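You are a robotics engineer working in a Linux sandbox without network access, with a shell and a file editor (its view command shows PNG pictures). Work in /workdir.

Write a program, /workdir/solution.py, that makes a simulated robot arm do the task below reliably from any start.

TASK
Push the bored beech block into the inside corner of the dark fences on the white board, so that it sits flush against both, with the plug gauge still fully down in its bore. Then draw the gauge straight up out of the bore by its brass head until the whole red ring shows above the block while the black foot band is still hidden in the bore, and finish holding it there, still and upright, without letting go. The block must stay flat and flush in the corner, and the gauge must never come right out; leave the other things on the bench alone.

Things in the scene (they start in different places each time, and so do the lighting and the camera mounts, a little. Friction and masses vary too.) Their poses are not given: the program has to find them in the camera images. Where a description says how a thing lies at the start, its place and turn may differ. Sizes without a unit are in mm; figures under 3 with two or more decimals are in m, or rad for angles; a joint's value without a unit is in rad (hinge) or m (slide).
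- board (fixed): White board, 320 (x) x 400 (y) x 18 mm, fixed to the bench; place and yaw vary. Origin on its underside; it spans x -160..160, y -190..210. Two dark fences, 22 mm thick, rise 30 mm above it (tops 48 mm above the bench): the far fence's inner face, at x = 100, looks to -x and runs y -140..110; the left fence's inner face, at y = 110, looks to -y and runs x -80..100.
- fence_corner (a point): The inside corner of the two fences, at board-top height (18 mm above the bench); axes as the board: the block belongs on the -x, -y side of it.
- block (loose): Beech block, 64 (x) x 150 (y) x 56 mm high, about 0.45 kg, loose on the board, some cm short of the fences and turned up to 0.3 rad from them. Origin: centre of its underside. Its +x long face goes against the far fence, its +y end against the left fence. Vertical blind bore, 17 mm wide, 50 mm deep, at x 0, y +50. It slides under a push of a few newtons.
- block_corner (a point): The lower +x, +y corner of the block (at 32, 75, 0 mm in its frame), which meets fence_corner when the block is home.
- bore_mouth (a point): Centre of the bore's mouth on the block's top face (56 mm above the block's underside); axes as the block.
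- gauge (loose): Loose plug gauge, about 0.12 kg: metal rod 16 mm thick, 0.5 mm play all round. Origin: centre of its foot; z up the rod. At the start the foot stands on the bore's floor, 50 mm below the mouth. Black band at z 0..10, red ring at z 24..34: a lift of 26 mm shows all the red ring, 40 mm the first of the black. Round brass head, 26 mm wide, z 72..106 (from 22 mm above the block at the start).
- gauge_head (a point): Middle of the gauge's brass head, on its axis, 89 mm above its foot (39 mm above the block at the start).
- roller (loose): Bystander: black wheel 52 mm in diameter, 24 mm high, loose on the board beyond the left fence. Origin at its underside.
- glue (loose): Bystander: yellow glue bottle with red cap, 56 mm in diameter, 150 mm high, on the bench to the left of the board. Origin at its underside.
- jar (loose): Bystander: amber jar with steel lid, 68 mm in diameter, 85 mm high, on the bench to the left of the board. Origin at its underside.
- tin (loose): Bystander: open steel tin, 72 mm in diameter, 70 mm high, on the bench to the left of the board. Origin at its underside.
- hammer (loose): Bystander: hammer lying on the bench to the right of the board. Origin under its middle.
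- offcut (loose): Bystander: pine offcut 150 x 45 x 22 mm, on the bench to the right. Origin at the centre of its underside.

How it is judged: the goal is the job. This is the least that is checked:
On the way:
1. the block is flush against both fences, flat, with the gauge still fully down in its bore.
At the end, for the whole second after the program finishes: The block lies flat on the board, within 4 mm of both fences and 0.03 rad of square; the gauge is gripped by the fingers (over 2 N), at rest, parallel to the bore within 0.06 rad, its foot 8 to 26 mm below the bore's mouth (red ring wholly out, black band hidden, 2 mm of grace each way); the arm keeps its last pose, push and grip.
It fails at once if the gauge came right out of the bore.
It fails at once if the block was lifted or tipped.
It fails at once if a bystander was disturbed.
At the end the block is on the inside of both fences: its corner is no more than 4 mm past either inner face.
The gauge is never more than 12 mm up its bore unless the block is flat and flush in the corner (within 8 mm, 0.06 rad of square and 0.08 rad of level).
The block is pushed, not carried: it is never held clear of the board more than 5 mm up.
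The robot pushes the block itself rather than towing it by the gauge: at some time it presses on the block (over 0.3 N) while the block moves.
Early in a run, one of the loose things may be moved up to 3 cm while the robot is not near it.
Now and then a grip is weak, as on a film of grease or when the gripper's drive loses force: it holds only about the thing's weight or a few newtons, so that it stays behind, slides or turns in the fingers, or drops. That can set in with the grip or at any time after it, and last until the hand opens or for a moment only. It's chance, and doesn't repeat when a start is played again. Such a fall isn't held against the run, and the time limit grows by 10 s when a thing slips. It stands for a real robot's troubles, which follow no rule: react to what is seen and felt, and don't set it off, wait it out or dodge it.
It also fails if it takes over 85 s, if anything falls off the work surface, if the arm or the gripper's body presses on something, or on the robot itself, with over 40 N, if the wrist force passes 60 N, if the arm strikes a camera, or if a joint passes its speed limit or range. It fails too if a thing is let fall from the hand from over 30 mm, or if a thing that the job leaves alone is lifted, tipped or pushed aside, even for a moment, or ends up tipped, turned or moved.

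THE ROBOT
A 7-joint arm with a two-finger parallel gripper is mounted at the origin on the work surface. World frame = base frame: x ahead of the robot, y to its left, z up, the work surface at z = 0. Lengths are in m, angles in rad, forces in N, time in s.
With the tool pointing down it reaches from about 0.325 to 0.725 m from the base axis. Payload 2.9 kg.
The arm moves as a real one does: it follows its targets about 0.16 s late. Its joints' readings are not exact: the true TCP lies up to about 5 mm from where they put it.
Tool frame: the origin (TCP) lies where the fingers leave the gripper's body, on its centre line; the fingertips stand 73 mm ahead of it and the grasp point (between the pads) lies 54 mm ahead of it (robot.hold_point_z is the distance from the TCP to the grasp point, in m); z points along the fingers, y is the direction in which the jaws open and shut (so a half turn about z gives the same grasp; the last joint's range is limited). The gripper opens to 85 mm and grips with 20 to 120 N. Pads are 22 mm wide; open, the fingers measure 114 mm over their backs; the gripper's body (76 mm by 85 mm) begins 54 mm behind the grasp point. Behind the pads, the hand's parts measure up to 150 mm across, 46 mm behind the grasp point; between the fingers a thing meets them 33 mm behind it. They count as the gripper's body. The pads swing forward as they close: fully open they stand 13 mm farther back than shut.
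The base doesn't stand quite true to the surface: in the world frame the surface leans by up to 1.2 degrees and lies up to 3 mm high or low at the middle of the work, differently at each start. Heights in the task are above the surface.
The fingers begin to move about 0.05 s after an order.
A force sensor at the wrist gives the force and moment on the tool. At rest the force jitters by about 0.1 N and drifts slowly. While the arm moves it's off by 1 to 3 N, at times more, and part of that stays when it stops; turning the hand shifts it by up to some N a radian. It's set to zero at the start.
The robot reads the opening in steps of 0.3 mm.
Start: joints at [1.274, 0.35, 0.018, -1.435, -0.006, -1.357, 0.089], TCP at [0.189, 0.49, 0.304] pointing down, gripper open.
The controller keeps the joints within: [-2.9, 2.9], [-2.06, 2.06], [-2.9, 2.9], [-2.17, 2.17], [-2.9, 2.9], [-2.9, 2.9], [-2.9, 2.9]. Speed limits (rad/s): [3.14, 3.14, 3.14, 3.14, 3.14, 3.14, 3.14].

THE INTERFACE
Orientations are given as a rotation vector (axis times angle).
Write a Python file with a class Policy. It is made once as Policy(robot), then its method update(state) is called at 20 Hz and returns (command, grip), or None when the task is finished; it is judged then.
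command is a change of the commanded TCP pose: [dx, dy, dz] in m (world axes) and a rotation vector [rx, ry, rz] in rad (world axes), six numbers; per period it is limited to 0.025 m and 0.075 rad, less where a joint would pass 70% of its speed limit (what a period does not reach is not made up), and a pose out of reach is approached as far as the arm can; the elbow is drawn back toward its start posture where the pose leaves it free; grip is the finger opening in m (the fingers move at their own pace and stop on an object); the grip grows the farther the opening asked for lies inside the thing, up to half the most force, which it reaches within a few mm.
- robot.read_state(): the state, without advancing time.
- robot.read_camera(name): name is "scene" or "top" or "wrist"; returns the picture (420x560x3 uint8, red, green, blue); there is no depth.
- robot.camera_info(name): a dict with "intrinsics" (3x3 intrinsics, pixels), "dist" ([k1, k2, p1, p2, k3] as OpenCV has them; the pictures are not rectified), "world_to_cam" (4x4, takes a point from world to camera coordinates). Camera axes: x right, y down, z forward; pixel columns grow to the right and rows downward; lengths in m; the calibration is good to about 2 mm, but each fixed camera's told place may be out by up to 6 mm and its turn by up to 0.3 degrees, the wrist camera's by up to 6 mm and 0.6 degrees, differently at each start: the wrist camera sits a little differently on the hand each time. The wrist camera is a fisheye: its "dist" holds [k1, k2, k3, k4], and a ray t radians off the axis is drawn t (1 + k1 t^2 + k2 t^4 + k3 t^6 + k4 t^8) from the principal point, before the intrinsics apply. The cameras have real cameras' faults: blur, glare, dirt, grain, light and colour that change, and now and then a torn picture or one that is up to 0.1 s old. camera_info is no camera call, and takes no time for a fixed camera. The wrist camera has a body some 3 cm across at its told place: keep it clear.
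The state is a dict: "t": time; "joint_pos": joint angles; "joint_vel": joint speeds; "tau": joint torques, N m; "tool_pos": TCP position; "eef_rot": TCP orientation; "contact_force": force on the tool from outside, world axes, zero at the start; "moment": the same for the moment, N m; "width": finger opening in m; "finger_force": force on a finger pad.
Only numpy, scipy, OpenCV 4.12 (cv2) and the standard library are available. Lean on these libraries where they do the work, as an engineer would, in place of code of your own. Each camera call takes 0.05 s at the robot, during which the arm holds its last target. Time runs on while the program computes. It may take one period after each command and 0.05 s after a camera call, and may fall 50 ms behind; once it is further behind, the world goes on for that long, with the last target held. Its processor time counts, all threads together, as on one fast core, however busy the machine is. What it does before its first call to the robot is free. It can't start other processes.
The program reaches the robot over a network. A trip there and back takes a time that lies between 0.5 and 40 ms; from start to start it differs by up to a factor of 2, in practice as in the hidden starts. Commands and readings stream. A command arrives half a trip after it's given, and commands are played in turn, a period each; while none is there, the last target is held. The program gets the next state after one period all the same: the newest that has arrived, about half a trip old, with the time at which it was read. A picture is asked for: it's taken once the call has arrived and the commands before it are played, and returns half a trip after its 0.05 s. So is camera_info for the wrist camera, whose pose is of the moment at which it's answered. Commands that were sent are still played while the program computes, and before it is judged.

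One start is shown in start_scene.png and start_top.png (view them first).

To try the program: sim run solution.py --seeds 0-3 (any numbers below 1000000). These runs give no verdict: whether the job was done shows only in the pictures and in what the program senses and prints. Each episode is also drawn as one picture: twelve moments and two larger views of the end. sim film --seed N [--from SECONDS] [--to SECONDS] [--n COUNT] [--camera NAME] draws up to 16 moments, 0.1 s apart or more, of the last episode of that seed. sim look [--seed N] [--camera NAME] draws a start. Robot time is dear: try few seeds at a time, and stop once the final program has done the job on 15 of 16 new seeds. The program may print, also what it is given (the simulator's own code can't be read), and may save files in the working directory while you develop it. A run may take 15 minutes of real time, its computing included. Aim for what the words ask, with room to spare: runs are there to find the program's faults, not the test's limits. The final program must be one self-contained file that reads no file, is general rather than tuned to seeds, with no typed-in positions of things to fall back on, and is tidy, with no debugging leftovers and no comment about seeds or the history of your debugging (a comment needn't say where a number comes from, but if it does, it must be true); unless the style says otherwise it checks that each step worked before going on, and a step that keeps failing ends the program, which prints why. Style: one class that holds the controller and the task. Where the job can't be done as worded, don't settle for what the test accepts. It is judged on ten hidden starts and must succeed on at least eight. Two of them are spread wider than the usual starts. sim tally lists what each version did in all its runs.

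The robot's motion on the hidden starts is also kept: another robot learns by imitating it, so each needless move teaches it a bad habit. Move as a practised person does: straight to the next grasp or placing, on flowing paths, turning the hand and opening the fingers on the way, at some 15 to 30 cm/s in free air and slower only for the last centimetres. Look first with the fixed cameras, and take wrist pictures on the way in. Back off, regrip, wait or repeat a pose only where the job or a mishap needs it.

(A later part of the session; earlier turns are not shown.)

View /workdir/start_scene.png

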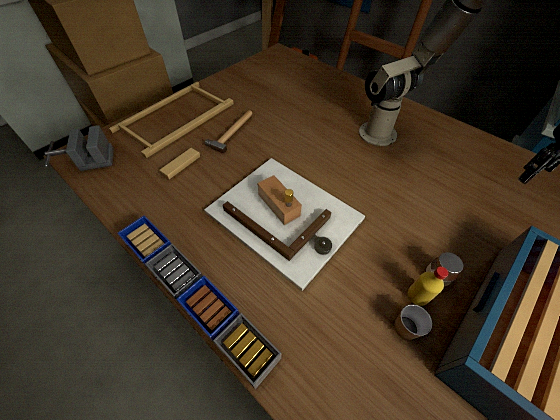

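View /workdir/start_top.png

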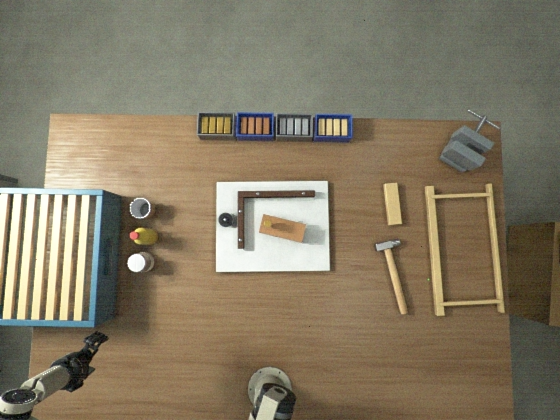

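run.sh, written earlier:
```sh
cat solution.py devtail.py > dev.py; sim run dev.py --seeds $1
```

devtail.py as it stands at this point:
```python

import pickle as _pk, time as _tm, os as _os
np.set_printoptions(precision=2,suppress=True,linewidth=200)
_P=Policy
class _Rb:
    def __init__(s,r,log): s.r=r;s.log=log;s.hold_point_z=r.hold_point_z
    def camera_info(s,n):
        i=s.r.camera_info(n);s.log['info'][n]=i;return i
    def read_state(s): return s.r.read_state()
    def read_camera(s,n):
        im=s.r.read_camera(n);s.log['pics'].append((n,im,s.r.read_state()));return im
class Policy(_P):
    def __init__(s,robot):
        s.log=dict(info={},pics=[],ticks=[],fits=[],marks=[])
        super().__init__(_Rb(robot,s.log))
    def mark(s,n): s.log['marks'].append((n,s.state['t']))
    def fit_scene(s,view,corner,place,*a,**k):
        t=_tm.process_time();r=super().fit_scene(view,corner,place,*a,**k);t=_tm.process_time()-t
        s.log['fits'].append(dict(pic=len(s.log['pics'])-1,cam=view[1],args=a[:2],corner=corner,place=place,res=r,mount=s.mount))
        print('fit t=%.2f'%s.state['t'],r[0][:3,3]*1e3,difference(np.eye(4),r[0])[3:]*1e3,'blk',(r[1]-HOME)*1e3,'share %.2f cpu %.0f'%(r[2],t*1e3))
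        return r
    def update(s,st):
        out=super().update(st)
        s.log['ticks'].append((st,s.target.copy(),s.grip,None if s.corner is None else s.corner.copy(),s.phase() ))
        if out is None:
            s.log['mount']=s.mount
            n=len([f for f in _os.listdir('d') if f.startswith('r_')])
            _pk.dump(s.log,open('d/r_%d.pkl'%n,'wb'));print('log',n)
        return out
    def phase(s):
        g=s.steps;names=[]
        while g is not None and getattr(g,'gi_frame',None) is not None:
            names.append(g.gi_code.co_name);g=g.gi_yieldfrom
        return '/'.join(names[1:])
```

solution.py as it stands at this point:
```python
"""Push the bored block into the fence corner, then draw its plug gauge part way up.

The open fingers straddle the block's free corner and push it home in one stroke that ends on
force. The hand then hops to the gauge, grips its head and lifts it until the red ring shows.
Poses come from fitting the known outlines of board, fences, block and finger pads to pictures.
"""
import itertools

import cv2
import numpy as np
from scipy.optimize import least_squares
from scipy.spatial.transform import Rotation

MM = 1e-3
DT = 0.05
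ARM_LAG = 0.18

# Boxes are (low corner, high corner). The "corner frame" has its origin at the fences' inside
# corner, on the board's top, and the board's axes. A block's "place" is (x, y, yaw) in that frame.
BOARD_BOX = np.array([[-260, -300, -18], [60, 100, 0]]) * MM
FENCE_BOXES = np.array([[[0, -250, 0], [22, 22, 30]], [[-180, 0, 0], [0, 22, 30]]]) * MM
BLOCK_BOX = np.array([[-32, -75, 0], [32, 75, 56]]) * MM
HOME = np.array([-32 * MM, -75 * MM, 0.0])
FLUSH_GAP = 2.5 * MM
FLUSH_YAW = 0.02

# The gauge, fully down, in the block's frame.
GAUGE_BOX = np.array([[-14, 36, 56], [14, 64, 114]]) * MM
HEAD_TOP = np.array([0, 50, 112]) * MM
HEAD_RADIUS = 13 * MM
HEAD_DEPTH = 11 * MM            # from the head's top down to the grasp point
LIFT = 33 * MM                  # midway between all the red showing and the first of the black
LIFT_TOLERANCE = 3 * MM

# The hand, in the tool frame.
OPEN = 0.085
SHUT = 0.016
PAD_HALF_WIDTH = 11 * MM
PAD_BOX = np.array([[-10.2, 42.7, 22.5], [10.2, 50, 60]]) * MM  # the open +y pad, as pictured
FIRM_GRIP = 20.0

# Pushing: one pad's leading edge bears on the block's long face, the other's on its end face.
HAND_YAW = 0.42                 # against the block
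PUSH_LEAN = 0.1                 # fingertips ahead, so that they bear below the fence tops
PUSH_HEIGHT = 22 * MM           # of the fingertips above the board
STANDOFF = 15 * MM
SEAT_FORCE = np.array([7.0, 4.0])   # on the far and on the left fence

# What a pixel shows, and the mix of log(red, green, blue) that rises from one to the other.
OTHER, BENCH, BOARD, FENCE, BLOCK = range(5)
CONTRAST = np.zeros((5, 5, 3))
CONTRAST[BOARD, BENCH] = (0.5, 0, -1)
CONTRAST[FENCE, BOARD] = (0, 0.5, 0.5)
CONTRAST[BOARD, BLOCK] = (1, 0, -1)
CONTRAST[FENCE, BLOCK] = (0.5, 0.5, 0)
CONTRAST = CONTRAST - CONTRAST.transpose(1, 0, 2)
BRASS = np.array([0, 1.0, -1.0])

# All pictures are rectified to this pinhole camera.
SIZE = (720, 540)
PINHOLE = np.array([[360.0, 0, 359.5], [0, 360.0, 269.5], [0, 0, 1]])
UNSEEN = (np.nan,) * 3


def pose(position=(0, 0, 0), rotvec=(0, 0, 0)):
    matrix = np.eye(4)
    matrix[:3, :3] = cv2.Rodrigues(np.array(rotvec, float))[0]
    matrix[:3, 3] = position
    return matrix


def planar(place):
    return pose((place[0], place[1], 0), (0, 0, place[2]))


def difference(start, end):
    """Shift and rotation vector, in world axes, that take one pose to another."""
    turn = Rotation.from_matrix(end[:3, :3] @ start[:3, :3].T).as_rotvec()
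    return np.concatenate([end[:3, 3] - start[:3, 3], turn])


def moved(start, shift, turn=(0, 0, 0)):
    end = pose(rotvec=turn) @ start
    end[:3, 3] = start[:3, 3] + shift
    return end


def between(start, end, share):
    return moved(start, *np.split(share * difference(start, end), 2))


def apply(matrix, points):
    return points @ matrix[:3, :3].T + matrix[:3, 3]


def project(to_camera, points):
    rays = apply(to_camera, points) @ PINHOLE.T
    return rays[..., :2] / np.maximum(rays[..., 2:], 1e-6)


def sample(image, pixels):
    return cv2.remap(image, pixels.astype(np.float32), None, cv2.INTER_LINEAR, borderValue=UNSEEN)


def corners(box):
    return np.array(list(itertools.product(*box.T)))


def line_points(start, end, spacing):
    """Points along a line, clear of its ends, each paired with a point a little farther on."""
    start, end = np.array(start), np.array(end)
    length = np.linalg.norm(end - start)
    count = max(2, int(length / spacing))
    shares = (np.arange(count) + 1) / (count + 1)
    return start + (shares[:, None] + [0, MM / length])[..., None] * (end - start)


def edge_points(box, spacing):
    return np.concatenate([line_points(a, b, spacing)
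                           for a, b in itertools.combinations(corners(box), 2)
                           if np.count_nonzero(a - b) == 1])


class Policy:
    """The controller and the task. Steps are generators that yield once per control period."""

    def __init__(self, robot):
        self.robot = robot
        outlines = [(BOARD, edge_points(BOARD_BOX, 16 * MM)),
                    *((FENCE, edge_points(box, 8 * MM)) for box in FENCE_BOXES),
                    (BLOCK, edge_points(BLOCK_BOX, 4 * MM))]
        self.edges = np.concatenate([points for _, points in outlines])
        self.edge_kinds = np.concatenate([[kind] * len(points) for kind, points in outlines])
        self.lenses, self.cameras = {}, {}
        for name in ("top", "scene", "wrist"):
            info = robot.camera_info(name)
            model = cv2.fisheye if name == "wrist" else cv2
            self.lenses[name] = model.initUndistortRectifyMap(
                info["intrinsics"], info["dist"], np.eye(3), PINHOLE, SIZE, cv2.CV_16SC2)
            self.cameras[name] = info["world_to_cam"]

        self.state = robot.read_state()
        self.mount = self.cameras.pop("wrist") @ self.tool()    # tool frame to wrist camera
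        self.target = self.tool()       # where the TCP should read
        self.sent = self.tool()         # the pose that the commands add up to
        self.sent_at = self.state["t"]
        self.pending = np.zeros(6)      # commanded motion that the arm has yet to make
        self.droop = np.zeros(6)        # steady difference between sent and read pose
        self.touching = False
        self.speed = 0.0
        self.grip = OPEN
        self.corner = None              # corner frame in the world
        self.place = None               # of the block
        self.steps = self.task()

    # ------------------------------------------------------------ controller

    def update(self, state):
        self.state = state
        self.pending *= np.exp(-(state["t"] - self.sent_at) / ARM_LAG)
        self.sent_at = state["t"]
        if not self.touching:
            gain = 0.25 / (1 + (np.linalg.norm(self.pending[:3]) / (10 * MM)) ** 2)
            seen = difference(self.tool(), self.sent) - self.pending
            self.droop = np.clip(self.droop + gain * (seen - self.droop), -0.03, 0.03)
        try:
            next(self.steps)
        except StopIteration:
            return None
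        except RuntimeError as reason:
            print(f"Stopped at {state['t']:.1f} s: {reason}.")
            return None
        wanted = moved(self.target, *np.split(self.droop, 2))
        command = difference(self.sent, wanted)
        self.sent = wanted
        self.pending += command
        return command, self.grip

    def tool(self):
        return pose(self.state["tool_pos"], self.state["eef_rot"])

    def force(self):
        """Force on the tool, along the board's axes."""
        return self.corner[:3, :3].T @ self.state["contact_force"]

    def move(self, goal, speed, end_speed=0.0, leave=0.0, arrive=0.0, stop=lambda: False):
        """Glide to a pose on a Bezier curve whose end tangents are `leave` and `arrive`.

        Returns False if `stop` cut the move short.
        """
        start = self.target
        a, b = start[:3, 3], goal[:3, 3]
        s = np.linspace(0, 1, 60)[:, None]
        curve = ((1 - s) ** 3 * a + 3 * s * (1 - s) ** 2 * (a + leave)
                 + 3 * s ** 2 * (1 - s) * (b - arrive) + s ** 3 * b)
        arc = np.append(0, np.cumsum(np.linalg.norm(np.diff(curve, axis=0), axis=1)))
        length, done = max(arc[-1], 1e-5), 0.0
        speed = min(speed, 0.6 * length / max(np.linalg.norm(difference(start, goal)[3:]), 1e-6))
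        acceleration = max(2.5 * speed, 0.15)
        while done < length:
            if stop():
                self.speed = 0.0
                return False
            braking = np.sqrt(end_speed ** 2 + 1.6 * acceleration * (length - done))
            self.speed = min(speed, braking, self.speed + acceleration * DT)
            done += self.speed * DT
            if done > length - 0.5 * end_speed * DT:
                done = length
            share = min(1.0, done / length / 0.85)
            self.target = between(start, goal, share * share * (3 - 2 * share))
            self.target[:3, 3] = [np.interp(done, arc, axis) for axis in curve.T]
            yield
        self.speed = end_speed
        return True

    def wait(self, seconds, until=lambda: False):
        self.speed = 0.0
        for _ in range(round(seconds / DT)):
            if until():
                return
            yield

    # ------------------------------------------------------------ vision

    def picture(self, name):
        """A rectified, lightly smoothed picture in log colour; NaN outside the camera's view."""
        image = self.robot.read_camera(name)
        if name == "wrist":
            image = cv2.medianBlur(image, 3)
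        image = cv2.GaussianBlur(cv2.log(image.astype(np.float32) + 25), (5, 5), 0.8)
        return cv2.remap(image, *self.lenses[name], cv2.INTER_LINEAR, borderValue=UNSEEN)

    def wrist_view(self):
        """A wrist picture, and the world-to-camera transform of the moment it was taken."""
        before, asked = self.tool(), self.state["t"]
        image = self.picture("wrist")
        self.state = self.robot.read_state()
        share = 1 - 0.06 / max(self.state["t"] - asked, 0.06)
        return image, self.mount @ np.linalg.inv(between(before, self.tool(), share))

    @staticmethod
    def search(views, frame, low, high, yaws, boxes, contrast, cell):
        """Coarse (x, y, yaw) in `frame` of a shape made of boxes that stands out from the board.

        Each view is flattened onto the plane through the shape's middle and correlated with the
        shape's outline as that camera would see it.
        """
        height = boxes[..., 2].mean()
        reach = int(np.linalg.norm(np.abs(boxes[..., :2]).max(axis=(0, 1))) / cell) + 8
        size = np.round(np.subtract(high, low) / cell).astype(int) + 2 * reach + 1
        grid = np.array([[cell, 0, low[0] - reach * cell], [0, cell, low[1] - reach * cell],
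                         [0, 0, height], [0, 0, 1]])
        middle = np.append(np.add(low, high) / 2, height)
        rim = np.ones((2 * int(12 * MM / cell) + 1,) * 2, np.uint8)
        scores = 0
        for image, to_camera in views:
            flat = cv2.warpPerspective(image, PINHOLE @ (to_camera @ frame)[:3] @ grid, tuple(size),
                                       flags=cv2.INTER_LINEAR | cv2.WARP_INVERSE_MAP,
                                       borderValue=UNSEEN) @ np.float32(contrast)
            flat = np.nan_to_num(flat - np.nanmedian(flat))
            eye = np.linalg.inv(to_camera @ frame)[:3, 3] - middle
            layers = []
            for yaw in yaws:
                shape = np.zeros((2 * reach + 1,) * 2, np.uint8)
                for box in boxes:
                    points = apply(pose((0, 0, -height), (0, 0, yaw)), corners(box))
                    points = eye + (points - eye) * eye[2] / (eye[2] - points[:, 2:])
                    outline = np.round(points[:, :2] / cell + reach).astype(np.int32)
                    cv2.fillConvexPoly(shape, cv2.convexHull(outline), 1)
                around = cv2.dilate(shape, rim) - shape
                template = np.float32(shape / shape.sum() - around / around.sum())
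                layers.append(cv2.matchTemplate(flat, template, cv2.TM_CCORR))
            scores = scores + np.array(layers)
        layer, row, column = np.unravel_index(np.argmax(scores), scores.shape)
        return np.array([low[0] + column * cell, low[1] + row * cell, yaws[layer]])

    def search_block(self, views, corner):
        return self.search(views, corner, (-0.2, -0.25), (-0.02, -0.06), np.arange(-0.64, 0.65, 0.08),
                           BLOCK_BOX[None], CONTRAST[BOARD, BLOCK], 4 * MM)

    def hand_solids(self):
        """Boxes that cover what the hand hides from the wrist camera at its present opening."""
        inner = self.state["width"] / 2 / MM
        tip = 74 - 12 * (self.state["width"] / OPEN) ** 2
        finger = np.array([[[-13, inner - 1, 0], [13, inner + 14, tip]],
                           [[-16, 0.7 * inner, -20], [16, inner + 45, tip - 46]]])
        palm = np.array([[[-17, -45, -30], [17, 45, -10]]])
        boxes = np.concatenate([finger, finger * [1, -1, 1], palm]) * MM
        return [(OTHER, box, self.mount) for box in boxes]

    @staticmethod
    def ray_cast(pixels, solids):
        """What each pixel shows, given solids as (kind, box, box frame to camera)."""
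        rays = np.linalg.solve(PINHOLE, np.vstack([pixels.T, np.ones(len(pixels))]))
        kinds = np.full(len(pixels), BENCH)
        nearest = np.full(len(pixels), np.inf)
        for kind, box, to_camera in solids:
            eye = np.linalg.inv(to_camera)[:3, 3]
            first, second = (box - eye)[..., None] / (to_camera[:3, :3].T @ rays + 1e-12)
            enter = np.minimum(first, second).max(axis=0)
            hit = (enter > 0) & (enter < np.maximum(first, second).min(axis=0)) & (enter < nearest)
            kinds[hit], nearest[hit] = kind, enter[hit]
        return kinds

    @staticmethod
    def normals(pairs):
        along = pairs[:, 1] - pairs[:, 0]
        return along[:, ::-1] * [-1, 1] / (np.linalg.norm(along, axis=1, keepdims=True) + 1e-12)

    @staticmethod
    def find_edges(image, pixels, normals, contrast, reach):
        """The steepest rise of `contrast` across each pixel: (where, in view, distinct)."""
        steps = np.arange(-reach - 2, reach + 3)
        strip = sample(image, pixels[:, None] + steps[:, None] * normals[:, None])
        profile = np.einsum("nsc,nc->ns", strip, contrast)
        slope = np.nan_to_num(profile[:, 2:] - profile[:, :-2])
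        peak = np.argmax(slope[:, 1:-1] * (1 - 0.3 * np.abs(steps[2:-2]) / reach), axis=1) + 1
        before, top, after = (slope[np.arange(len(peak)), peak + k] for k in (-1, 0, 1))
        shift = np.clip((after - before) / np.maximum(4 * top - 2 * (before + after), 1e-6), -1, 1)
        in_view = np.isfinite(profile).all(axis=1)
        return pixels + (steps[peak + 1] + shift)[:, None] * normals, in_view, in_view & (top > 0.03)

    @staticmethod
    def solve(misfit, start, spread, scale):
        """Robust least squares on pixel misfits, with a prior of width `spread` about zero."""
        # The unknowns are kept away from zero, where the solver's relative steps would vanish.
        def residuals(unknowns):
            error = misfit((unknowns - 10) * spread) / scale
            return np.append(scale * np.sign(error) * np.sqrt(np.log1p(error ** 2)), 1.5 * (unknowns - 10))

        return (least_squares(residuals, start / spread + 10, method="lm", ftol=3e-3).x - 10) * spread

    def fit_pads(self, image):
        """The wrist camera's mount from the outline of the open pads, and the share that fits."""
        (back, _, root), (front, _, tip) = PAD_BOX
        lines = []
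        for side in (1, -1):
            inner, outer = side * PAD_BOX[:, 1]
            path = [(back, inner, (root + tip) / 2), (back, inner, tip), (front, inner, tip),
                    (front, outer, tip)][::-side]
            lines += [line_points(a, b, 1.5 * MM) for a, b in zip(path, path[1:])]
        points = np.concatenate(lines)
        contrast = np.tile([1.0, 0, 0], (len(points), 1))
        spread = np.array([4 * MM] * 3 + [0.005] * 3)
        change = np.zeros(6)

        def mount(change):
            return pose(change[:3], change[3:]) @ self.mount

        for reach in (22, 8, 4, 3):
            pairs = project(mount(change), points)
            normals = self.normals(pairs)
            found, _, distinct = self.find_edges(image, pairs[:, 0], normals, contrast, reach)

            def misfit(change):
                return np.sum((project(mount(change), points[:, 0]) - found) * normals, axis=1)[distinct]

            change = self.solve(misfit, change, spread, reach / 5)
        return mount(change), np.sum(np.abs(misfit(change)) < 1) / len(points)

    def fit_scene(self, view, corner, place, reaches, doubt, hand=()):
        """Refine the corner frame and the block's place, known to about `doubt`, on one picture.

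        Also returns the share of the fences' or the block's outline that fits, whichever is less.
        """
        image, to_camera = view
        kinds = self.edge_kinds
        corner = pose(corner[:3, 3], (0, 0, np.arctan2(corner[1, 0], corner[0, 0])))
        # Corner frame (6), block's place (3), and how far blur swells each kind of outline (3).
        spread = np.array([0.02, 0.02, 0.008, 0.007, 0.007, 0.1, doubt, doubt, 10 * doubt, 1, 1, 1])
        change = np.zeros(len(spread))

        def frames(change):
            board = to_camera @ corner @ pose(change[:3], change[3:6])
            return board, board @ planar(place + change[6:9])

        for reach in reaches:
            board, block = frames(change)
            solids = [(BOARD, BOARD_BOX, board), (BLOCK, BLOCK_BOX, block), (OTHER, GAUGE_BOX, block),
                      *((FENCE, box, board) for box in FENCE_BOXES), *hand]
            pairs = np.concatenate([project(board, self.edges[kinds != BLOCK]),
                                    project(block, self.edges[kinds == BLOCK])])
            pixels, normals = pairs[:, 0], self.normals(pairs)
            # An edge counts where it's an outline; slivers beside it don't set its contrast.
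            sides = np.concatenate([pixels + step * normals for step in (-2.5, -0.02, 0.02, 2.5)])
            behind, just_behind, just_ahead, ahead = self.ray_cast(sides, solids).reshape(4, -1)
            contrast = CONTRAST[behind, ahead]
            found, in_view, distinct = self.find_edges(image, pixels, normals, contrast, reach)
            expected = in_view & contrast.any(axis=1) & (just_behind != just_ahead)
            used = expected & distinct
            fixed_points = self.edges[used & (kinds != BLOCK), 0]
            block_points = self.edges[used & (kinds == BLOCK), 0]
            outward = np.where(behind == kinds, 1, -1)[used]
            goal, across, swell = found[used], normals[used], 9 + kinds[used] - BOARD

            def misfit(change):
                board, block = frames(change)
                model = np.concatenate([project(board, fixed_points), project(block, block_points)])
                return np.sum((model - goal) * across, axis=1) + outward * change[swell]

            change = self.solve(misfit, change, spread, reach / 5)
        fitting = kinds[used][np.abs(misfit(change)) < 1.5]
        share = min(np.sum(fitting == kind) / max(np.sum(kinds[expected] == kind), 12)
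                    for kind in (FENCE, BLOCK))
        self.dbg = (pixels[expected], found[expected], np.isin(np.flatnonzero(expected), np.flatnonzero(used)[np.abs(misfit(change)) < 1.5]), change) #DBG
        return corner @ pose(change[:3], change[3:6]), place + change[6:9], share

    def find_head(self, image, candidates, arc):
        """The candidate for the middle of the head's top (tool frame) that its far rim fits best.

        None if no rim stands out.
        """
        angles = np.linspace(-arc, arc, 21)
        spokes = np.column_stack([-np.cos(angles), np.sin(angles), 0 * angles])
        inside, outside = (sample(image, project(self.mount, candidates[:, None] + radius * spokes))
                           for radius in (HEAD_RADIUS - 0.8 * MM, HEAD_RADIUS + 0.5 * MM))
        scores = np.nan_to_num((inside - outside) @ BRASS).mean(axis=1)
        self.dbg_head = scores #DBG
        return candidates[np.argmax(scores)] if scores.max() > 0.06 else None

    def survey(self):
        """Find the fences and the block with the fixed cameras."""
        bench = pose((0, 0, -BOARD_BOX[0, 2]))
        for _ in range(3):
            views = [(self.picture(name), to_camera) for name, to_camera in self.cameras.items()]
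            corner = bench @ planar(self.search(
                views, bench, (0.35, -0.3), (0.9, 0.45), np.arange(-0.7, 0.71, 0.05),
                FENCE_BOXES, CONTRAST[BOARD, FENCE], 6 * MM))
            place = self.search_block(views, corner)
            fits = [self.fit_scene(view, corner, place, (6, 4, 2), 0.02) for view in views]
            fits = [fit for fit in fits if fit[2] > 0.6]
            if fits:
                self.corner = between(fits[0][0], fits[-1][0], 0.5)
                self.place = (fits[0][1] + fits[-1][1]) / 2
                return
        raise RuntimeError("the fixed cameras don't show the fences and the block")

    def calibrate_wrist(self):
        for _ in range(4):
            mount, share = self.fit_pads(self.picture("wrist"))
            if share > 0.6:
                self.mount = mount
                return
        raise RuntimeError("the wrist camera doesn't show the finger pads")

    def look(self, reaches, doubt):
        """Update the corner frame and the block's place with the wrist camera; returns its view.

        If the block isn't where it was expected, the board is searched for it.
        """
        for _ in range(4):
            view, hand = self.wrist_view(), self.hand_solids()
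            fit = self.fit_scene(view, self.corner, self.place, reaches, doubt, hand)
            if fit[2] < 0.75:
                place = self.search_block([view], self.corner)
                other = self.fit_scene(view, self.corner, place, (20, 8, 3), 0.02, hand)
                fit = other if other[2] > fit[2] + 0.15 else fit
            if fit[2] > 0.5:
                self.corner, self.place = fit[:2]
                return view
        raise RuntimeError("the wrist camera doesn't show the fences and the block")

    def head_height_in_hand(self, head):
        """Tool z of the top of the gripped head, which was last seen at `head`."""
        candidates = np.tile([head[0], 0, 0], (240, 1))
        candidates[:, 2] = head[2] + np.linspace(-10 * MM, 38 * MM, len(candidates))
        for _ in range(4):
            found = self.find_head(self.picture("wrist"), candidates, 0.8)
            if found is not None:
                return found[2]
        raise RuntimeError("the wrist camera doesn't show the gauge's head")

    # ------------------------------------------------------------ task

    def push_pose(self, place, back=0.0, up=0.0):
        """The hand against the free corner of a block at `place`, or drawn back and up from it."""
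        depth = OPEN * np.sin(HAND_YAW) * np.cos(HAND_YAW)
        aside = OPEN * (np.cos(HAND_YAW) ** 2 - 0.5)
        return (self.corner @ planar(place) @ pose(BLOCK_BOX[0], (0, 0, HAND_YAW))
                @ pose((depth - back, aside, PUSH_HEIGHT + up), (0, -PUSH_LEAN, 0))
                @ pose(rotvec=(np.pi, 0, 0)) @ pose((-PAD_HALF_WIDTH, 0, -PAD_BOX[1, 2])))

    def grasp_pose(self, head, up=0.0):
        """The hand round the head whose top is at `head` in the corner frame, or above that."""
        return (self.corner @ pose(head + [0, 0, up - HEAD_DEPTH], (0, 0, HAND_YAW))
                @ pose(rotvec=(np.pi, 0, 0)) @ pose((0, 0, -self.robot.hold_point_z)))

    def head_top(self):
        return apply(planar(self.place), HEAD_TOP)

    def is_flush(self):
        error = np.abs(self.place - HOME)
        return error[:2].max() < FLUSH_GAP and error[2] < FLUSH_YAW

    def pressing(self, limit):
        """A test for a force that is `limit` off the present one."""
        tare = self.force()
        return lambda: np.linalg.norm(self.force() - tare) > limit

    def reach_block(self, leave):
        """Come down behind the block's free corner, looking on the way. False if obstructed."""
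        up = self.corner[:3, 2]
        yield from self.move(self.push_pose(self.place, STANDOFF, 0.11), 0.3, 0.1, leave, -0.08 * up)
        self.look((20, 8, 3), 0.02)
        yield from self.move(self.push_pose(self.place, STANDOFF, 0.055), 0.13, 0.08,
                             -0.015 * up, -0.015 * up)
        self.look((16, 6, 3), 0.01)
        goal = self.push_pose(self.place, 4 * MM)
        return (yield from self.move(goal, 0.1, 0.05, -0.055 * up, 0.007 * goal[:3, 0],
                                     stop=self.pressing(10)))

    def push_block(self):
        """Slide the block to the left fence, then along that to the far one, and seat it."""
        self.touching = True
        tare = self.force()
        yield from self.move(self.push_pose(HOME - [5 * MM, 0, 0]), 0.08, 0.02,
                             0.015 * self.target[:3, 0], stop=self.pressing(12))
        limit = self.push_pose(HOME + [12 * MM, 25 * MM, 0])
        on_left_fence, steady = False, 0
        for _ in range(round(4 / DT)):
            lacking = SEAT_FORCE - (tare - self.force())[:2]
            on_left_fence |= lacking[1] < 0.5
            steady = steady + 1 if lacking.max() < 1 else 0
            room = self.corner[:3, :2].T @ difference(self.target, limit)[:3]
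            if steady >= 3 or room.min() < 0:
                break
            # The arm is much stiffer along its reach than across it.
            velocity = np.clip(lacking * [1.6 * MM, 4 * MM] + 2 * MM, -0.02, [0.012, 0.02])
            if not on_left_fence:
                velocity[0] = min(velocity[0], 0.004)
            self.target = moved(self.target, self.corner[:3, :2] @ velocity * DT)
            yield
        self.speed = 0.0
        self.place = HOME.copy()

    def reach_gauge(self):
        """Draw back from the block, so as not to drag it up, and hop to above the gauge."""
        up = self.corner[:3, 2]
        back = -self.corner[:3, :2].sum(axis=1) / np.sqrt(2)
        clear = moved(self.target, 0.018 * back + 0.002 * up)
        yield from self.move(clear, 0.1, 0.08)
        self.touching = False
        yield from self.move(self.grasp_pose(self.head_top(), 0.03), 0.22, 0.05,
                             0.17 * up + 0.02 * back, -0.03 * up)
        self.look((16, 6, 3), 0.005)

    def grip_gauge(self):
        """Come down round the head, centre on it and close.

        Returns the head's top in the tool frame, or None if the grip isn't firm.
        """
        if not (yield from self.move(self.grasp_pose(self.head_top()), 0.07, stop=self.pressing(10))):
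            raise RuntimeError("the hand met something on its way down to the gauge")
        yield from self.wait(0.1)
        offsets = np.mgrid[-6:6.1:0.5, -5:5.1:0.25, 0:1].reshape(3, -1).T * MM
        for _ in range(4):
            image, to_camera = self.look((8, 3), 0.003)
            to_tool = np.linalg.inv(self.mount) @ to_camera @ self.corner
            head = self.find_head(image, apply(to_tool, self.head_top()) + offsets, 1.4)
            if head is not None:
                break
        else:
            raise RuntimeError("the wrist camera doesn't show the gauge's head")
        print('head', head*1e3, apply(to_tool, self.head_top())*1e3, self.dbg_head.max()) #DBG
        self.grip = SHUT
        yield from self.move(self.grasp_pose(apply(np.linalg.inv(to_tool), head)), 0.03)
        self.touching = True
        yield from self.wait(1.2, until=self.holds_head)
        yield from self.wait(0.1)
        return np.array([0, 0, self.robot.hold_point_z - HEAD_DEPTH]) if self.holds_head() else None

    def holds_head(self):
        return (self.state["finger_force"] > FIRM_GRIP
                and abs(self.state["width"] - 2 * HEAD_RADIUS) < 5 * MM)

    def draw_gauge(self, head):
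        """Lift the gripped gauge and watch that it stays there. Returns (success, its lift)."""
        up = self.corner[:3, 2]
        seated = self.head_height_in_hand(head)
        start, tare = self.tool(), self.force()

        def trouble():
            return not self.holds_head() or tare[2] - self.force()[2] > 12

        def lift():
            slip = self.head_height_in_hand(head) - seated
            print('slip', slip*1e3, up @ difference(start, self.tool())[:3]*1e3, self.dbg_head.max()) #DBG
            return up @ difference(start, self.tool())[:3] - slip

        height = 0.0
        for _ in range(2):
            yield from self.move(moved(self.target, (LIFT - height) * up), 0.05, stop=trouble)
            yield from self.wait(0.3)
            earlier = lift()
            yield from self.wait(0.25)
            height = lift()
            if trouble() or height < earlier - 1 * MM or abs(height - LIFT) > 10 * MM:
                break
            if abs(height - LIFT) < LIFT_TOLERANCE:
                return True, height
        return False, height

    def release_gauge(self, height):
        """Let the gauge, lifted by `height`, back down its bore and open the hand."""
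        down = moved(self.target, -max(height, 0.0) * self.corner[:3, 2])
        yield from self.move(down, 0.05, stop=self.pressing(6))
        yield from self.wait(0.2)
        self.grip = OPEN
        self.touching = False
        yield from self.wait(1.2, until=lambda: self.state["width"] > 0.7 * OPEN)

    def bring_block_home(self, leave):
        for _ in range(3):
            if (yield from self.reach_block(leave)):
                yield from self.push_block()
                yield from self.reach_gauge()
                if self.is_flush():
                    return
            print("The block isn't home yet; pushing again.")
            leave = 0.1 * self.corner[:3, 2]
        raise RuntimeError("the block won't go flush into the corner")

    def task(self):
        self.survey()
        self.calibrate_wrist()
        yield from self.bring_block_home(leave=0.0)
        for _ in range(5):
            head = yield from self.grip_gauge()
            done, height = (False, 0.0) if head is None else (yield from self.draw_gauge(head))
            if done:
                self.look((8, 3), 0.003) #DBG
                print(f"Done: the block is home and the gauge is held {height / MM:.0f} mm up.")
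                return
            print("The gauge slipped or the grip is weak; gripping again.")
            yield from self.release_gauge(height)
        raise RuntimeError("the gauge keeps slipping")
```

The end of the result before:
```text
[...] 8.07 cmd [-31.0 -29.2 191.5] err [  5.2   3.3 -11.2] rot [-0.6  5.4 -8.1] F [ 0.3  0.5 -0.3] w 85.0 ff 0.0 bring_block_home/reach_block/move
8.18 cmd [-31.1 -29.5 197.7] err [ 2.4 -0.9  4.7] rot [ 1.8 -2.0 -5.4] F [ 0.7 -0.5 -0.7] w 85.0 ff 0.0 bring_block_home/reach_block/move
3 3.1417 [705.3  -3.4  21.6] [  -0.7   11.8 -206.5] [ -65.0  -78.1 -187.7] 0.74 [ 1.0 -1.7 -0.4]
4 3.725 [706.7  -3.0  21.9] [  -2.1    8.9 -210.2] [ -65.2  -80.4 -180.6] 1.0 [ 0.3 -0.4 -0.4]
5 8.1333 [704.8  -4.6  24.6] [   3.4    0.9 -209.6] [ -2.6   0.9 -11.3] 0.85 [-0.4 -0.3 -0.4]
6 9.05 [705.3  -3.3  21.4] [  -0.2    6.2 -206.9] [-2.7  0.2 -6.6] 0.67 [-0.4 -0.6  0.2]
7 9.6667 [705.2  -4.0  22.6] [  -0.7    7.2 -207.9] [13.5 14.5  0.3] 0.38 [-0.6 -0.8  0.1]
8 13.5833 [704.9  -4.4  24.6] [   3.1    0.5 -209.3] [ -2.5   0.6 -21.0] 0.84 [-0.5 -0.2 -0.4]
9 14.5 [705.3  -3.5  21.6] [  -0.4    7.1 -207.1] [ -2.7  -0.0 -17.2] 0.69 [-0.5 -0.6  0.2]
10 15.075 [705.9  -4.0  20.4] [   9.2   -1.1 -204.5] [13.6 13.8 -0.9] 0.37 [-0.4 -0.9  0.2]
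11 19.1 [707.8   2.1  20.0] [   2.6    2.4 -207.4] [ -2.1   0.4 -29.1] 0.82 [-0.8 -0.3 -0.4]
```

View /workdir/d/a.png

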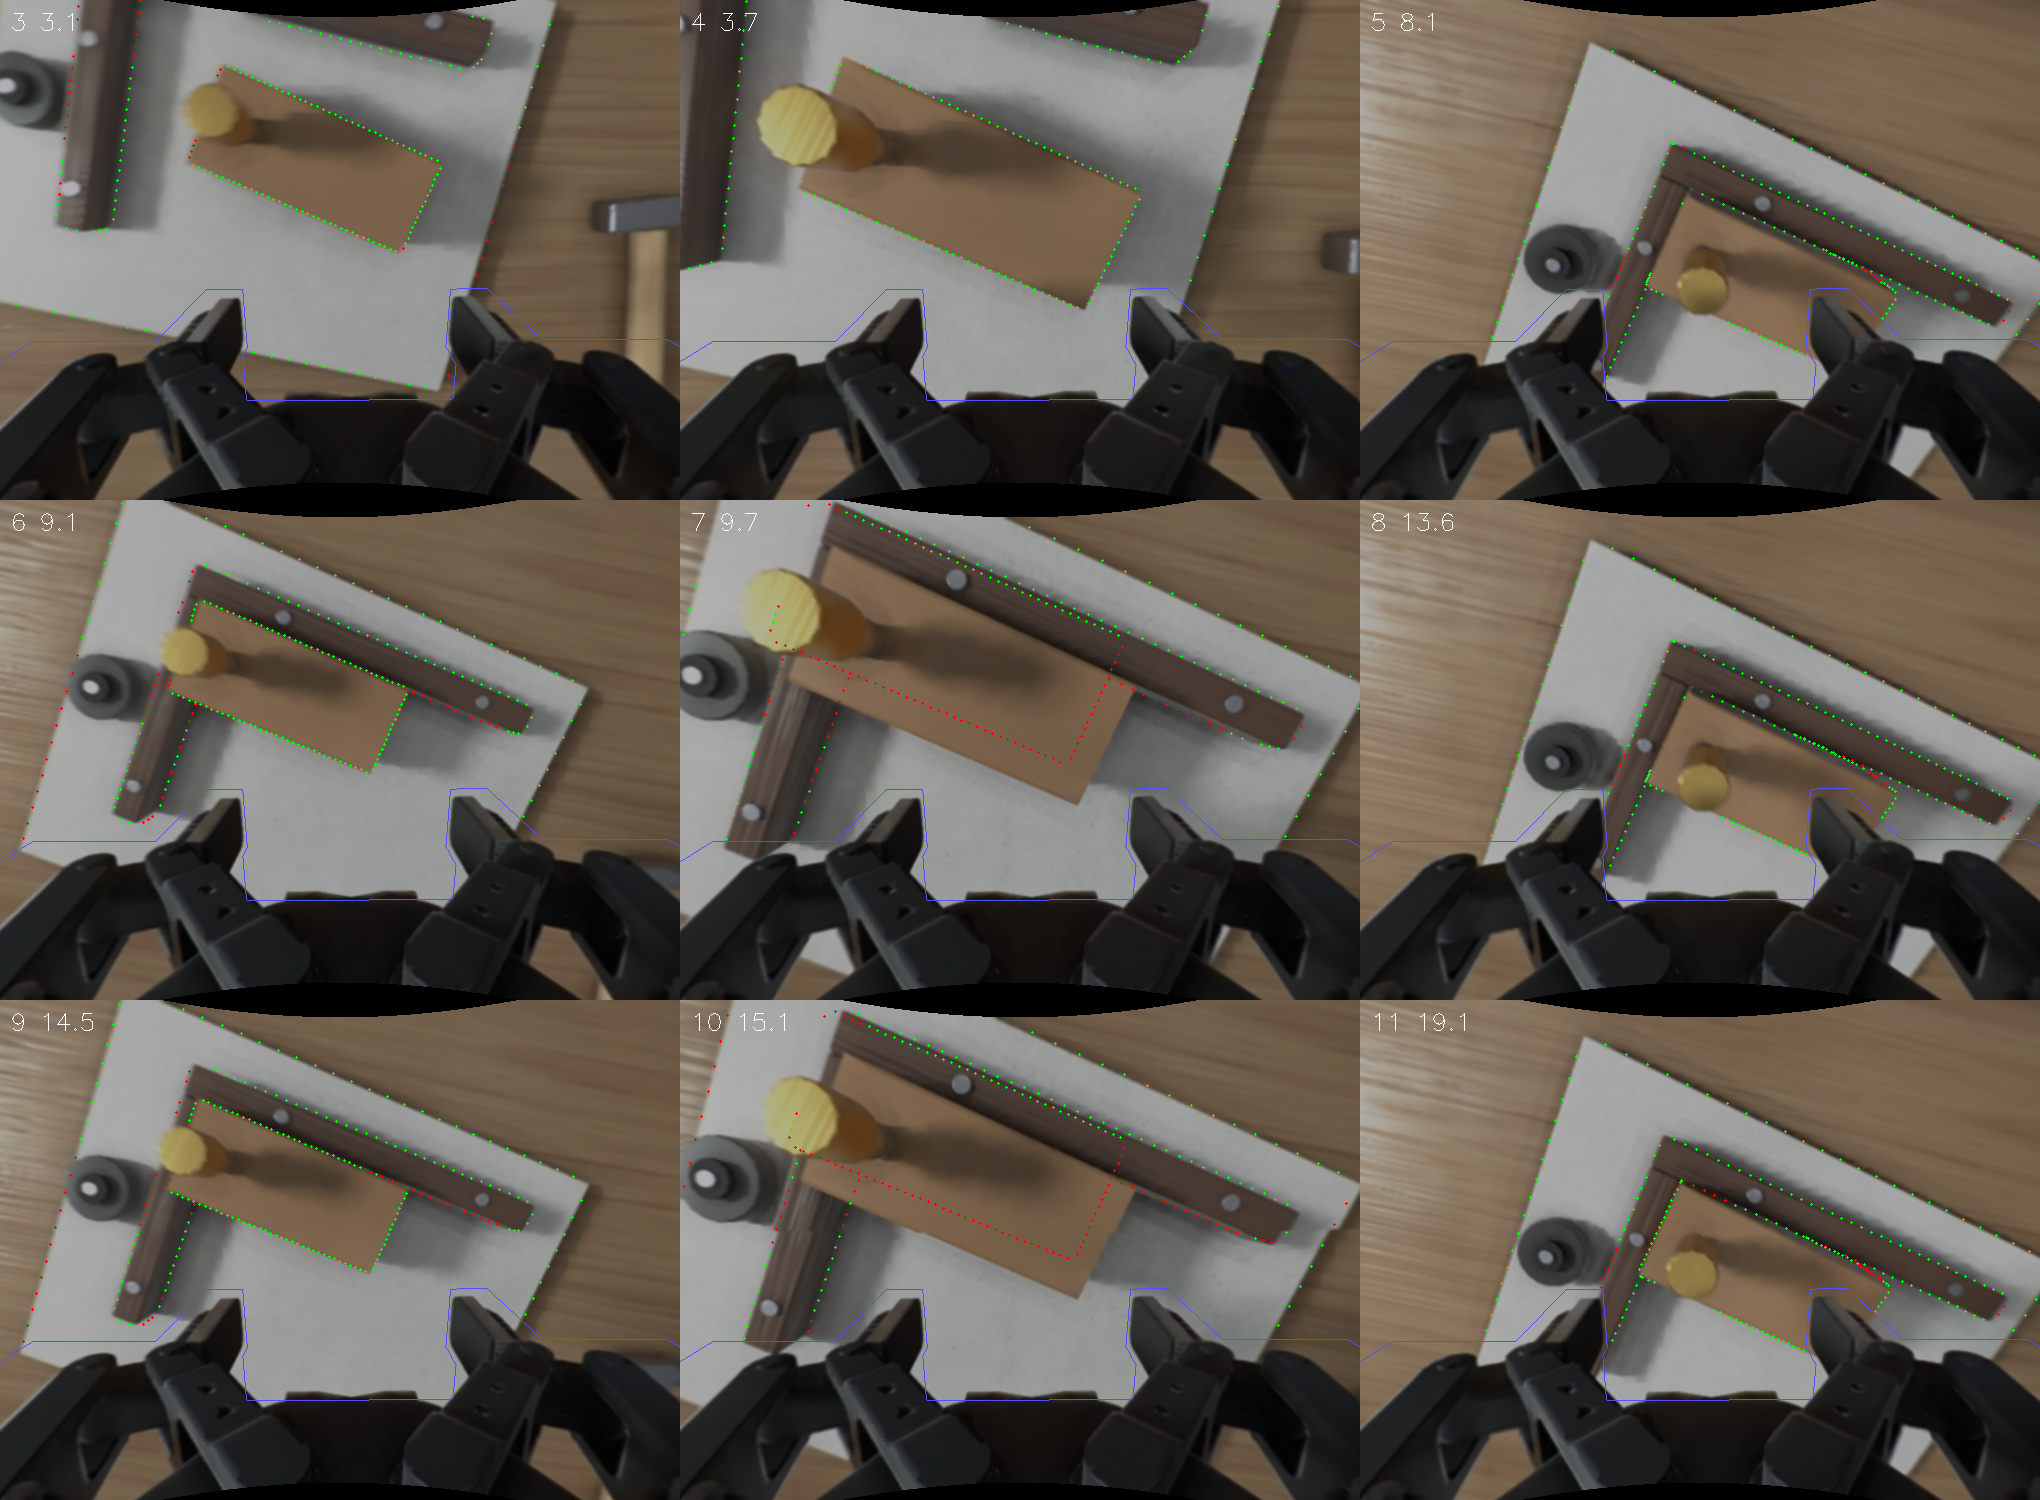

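```bash
cd /workdir; python3 - <<'E'
s=open('solution.py').read()
def rep(a,b):
    global s
    assert a in s,a
    s=s.replace(a,b)
rep("PUSH_LEAN = 0.1 ","PUSH_OPENING = 0.072\nPUSH_LEAN = 0.1 ")
rep("PUSH_HEIGHT = 22","PUSH_HEIGHT = 20")
rep("depth = OPEN * np.sin","depth = PUSH_OPENING * np.sin")
rep("aside = OPEN * (","aside = PUSH_OPENING * (")
rep("-PAD_BOX[1, 2])))","-fingertip_z(PUSH_OPENING))))")
rep("def apply(",'''def fingertip_z(opening):
    """The pads swing back as they open."""
    return (73 - 13 * (opening / OPEN) ** 2) * MM


def apply(''')
rep('''tip = 74 - 12 * (self.state["width"] / OPEN) ** 2''','''tip = fingertip_z(self.state["width"]) / MM + 2''')
rep("[17, 45, -10]","[17, 45, -6]")
rep("(-0.02, -0.06), np.arange","HOME[:2], np.arange")
a=s.index("    def look(");b=s.index("    def head_height_in_hand")
s=s[:a]+'''    def look(self, reaches, doubt, may_have_moved=False):
        """Update the corner frame and the block's place with the wrist camera; returns its view."""
        for _ in range(4):
            view, hand = self.wrist_view(), self.hand_solids()
            corner, place, share = self.fit_scene(view, self.corner, self.place, reaches, doubt, hand)
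            if may_have_moved or share < 0.6:
                rival = self.search_block([view], corner if share > 0.5 else self.corner)
                if share < 0.6 or np.any(np.abs(rival - place) > [7 * MM, 7 * MM, 0.1]):
                    refit = self.fit_scene(view, self.corner, rival, (20, 8, 3), 0.02, hand)
                    if refit[2] > share:
                        corner, place, share = refit
            if share > 0.5:
                self.corner, self.place = corner, place
                return view
        raise RuntimeError("the wrist camera doesn't show the fences and the block")

'''+s[b:]
a=s.index("        yield from self.move(self.push_pose(self.place, STANDOFF, 0.11)");b=s.index("        goal = self.push_pose(self.place, 4")
s=s[:a]+'''        self.grip = PUSH_OPENING
        yield from self.move(self.push_pose(self.place, STANDOFF, 0.13), 0.3, 0.14, leave, -0.06 * up)
        for height, reaches in ((0.105, (24, 8, 3)), (0.055, (16, 6, 3))):
            yield from self.move(self.push_pose(self.place, STANDOFF, height), 0.14, 0.09,
                                 -0.01 * up, -0.01 * up)
            self.look(reaches, 0.02, may_have_moved=True)
'''+s[b:]
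a=s.index("    def reach_gauge(");b=s.index("    def grip_gauge")
s=s[:a]+'''    def reach_gauge(self):
        """Leave the block and hop to above the gauge.

        Opening the jaws slides both pads toward the fences as they come off the block, so they
        can't drag it back out of the corner.
        """
        up = self.corner[:3, 2]
        back = self.corner[:3, :2] @ [-0.55, -0.83]
        self.grip = OPEN
        yield from self.move(moved(self.target, 0.012 * back), 0.06, 0.06)
        self.touching = False
        yield from self.move(self.grasp_pose(self.head_top(), 0.038), 0.22, 0.08,
                             0.15 * up + 0.02 * back, -0.02 * up)
        yield from self.move(self.grasp_pose(self.head_top(), 0.02), 0.08, 0.06)
        self.look((16, 6, 3), 0.005)

'''+s[b:]
rep('''        self.grip = SHUT
        yield from self.move(self.grasp_pose(apply(np.linalg.inv(to_tool), head)), 0.03)
''','''        # The head may lean a little in the bore's play, so go between the two measurements.
        goal = self.grasp_pose((apply(np.linalg.inv(to_tool), head) + self.head_top()) / 2)
        if abs(goal[:3, 1] @ difference(self.tool(), goal)[:3]) < 2.5 * MM:
            self.grip = SHUT
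        yield from self.move(goal, 0.03)
        self.grip = SHUT
''')
open('solution.py','w').write(s)
s=open('devtail.py').read()
s=s.replace("n=len([f for f in _os.listdir('d') if f.startswith('r_')])","n=int(_tm.time()*100)%1000000")
open('devtail.py','w').write(s)
E
sh run.sh 4-7
```

```text
seed 4: ran (18.87 s, 0.33 s of it while the program computed)
  peaks (forces smoothed over 0.04 s; joint_speed as a share of its limit): {'wrist_N': 9.79, 'joint_speed': 0.26}
  printed:
    fit t=0.01 [701.43  -2.4   16.97] [   1.81    0.24 -212.45] blk [ -62.94  -79.61 -176.41] share 0.97 cpu 24
    fit t=0.01 [698.5   -4.99  25.32] [  -3.83    7.97 -205.75] blk [ -64.96  -79.2  -188.84] share 0.70 cpu 28
    fit t=3.28 [705.38  -3.58  21.99] [   1.4     7.6  -208.66] blk [ -64.72  -79.05 -184.18] share 0.83 cpu 27
    fit t=3.80 [706.75  -3.04  21.77] [  -2.09    9.73 -209.69] blk [ -65.35  -80.42 -181.38] share 1.00 cpu 21
    fit t=8.46 [704.65  -3.57  22.13] [   1.86    2.79 -211.09] blk [-1.44  0.07 20.45] share 0.85 cpu 24
    The block isn't home yet; pushing again.
    fit t=9.53 [705.66  -3.91  22.18] [   0.82    7.55 -209.2 ] blk [-1.81  0.09 23.13] share 0.79 cpu 22
    fit t=9.53 [705.65  -3.91  22.17] [   0.86    7.55 -209.19] blk [-1.8   0.09 23.17] share 0.79 cpu 30
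    fit t=10.04 [705.33  -3.83  22.51] [  -1.86    6.36 -208.25] blk [-1.43 -0.09 22.12] share 0.71 cpu 23
    fit t=10.04 [705.34  -3.88  22.5 ] [  -1.64    6.18 -208.44] blk [-1.44 -0.04 22.29] share 0.70 cpu 32
    fit t=14.56 [704.91  -2.94  19.93] [   2.15    1.62 -209.9 ] blk [1.61 0.21 3.24] share 0.76 cpu 20
    fit t=15.22 [704.76  -3.29  21.3 ] [  -4.81    1.83 -210.69] blk [ 0.93  0.32 15.56] share 0.84 cpu 19
    head [ 1.71 -1.73 41.78] [ 0.21 -2.23 41.78] 0.22475810278029668
    slip 0.0 34.83495271861294 0.23724104109264554
    slip 0.0 35.034807889618094 0.2358997549329485
    fit t=17.57 [705.06  -3.11  21.25] [  -1.37    4.29 -209.45] blk [ 1.   -0.02  9.43] share 0.91 cpu 13
    Done: the block is home and the gauge is held 35 mm up.
    log 458358
seed 5: ran (14.62 s, 0.17 s of it while the program computed)
  peaks (forces smoothed over 0.04 s; joint_speed as a share of its limit): {'wrist_N': 9.16, 'joint_speed': 0.38}
  printed:
    fit t=0.01 [672.89 207.57   9.91] [   1.85   -0.9  -114.96] blk [ -87.92  -80.58 -257.17] share 1.00 cpu 20
    fit t=0.01 [671.73 204.13  19.3 ] [   5.79    3.37 -101.28] blk [ -88.04  -79.84 -255.84] share 1.00 cpu 16
    fit t=2.76 [674.88 210.65  21.21] [   5.82    0.35 -111.42] blk [ -87.07  -81.11 -257.23] share 0.88 cpu 24
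    fit t=3.17 [676.01 211.08  22.25] [   4.28    1.24 -110.27] blk [ -88.49  -82.22 -256.93] share 1.00 cpu 16
    fit t=8.07 [673.61 209.58  22.97] [  11.62    1.68 -113.14] blk [-0.36  0.47  7.57] share 0.97 cpu 21
    fit t=8.68 [673.98 209.62  22.17] [  12.53    1.48 -112.89] blk [0.03 0.48 9.62] share 0.96 cpu 17
    head [ 2.15  1.02 43.86] [ 1.65 -0.23 43.86] 0.22589975311642602
    slip 0.4016736401673618 1.23198220733829 0.23227457773117793
    slip 0.4016736401673618 1.2305840467101066 0.22934014456612722
    The gauge slipped or the grip is weak; gripping again.
    fit t=10.98 [673.98 209.83  22.64] [  12.43    1.39 -112.43] blk [0.14 0.46 8.7 ] share 0.96 cpu 12
    head [ 0.45  0.64 43.05] [-0.05 -1.11 43.05] 0.22505060831705728
    slip 0.0 32.75389495696486 0.23302121389479863
    slip 0.0 32.931209759869425 0.23414130437941777
    fit t=13.32 [673.99 210.16  20.59] [  18.06   -0.63 -112.8 ] blk [ 0.06 -0.95 -3.38] share 0.92 cpu 11
    Done: the block is home and the gauge is held 33 mm up.
    log 458474
seed 6: ran (23.19 s, 0.47 s of it while the program computed)
  peaks (forces smoothed over 0.04 s; joint_speed as a share of its limit): {'wrist_N': 10.91, 'joint_speed': 0.37}
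  printed:
    fit t=0.01 [626.72 126.91  22.74] [  0.15   2.28 -62.18] blk [-48.21 -65.74 -90.61] share 1.00 cpu 20
    fit t=0.01 [630.9  128.44  19.67] [  2.5    6.71 -56.98] blk [-49.52 -65.73 -99.47] share 1.00 cpu 20
    fit t=2.95 [630.12 129.95  22.86] [  5.95   8.85 -65.29] blk [-48.54 -65.55 -95.35] share 0.76 cpu 24
    fit t=3.42 [630.13 129.9   20.99] [  1.56   7.87 -65.93] blk [-48.34 -65.8  -92.27] share 0.83 cpu 19
    fit t=7.67 [628.46 130.08  21.98] [  8.12   6.16 -65.77] blk [-2.75 -1.29 37.14] share 0.91 cpu 21
    The block isn't home yet; pushing again.
    fit t=8.73 [629.92 129.03  23.78] [  7.46  11.13 -65.47] blk [-3.04 -0.77 40.49] share 0.71 cpu 20
    fit t=8.73 [629.94 129.04  23.78] [  7.32  11.17 -65.54] blk [-3.07 -0.79 40.75] share 0.71 cpu 24
    fit t=9.26 [629.69 129.68  22.3 ] [  5.74   5.45 -65.14] blk [-2.57 -0.95 41.73] share 0.60 cpu 22
    fit t=9.26 [629.7  129.79  22.32] [  5.28   5.31 -65.34] blk [-2.56 -1.16 41.99] share 0.65 cpu 32
    fit t=13.13 [628.74 130.4   21.91] [  5.67   5.43 -65.95] blk [-1.67 -1.07 22.21] share 0.81 cpu 25
    The block isn't home yet; pushing again.
    fit t=14.19 [629.75 128.97  23.79] [  7.69  11.54 -65.13] blk [-1.7  -0.17 23.52] share 0.69 cpu 21
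    fit t=14.19 [629.82 128.98  23.83] [  7.66  11.77 -65.18] blk [-1.76 -0.19 23.54] share 0.71 cpu 28
    fit t=14.72 [629.58 129.84  22.34] [  5.08   6.42 -65.06] blk [-1.24 -0.65 24.01] share 0.63 cpu 23
    fit t=14.72 [629.63 129.86  22.35] [  5.09   6.36 -65.38] blk [-1.26 -0.67 24.24] share 0.65 cpu 32
    fit t=18.84 [628.82 130.39  21.78] [  4.55   5.64 -66.53] blk [-1.08 -0.85 13.69] share 0.81 cpu 24
    fit t=19.51 [629.15 130.2   22.04] [  7.35   8.29 -64.91] blk [-1.   -0.13 13.39] share 0.92 cpu 14
    head [ 3.42 -0.45 42.85] [ 1.92 -0.7  42.85] 0.19007167362031482
    slip 0.0 33.139761750181115 0.17804677145821707
    slip 0.0 33.30081233651233 0.17519953137352354
    fit t=21.84 [629.09 130.6   21.3 ] [  5.8    6.97 -65.5 ] blk [-1.02 -0.96 10.63] share 0.92 cpu 18
    Done: the block is home and the gauge is held 33 mm up.
    log 458829
seed 7: ran (22.6 s, 0.42 s of it while the program computed)
  peaks (forces smoothed over 0.04 s; joint_speed as a share of its limit): {'wrist_N': 10.52, 'joint_speed': 0.36}
  printed:
    fit t=0.01 [664.21 199.28  18.82] [   0.76    1.27 -135.35] blk [-78.02 -52.17 178.34] share 0.95 cpu 20
    fit t=0.01 [655.69 203.41  19.46] [   7.02    1.96 -139.34] blk [-78.42 -52.61 185.67] share 0.99 cpu 24
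    fit t=2.70 [664.02 203.11  24.  ] [   9.75   -4.44 -135.76] blk [-77.6  -52.68 179.34] share 0.88 cpu 20
    fit t=3.16 [663.75 203.19  23.53] [   8.49   -4.7  -134.29] blk [-77.43 -52.42 178.1 ] share 0.87 cpu 23
    fit t=7.62 [662.79 202.53  24.33] [  13.46   -1.06 -134.89] blk [-2.25 -1.09 32.95] share 0.92 cpu 25
    The block isn't home yet; pushing again.
    fit t=8.68 [664.19 202.13  24.57] [   9.05   -0.75 -136.79] blk [-2.92 -1.38 33.92] share 0.88 cpu 25
    fit t=8.68 [664.19 202.12  24.54] [   8.97   -0.66 -136.79] blk [-2.92 -1.38 33.94] share 0.90 cpu 28
    fit t=9.21 [664.16 203.34  23.77] [   9.     -1.07 -136.72] blk [-2.71 -1.87 34.72] share 0.74 cpu 25
    fit t=9.21 [664.15 203.35  23.79] [   9.22   -1.19 -136.72] blk [-2.69 -1.87 34.78] share 0.74 cpu 40
    fit t=13.00 [663.06 202.61  23.94] [  12.11    0.12 -135.02] blk [-1.02 -0.52 23.03] share 0.94 cpu 22
    The block isn't home yet; pushing again.
    fit t=14.07 [664.11 202.74  24.04] [  11.7    -1.31 -136.06] blk [-1.9  -0.73 19.7 ] share 0.90 cpu 24
    fit t=14.07 [664.12 202.73  24.04] [  11.69   -1.35 -136.11] blk [-1.9  -0.73 19.81] share 0.90 cpu 32
    fit t=14.59 [664.02 203.32  24.07] [  10.12   -1.05 -136.14] blk [-1.48 -1.48 19.56] share 0.72 cpu 22
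    fit t=14.59 [664.05 203.28  24.04] [  10.07   -1.   -136.29] blk [-1.51 -1.46 19.7 ] share 0.72 cpu 28
    fit t=18.36 [662.73 202.57  24.39] [  11.59   -0.09 -134.56] blk [-0.57 -0.32 13.9 ] share 0.92 cpu 19
    fit t=18.97 [663.34 202.82  24.89] [   8.14   -0.98 -135.  ] blk [-0.55  0.14 11.26] share 0.94 cpu 16
    head [ 2.57 -1.53 42.6 ] [ 2.07 -2.28 42.6 ] 0.1846801212855748
    slip 0.0 33.514915918540765 0.17072766167776926
    slip 0.0 33.73073274067423 0.16925105594453357
    fit t=21.30 [663.18 202.97  23.5 ] [  13.4    -3.38 -134.76] blk [-0.74 -0.63 -2.56] share 0.88 cpu 15
    Done: the block is home and the gauge is held 34 mm up.
    log 458780
seed 4 drawn, picture: /workdir/pics/film_20_4.png
seed 5 drawn, picture: /workdir/pics/film_20_5.png
seed 6 drawn, picture: /workdir/pics/film_20_6.png
seed 7 drawn, picture: /workdir/pics/film_20_7.png
4 run
```

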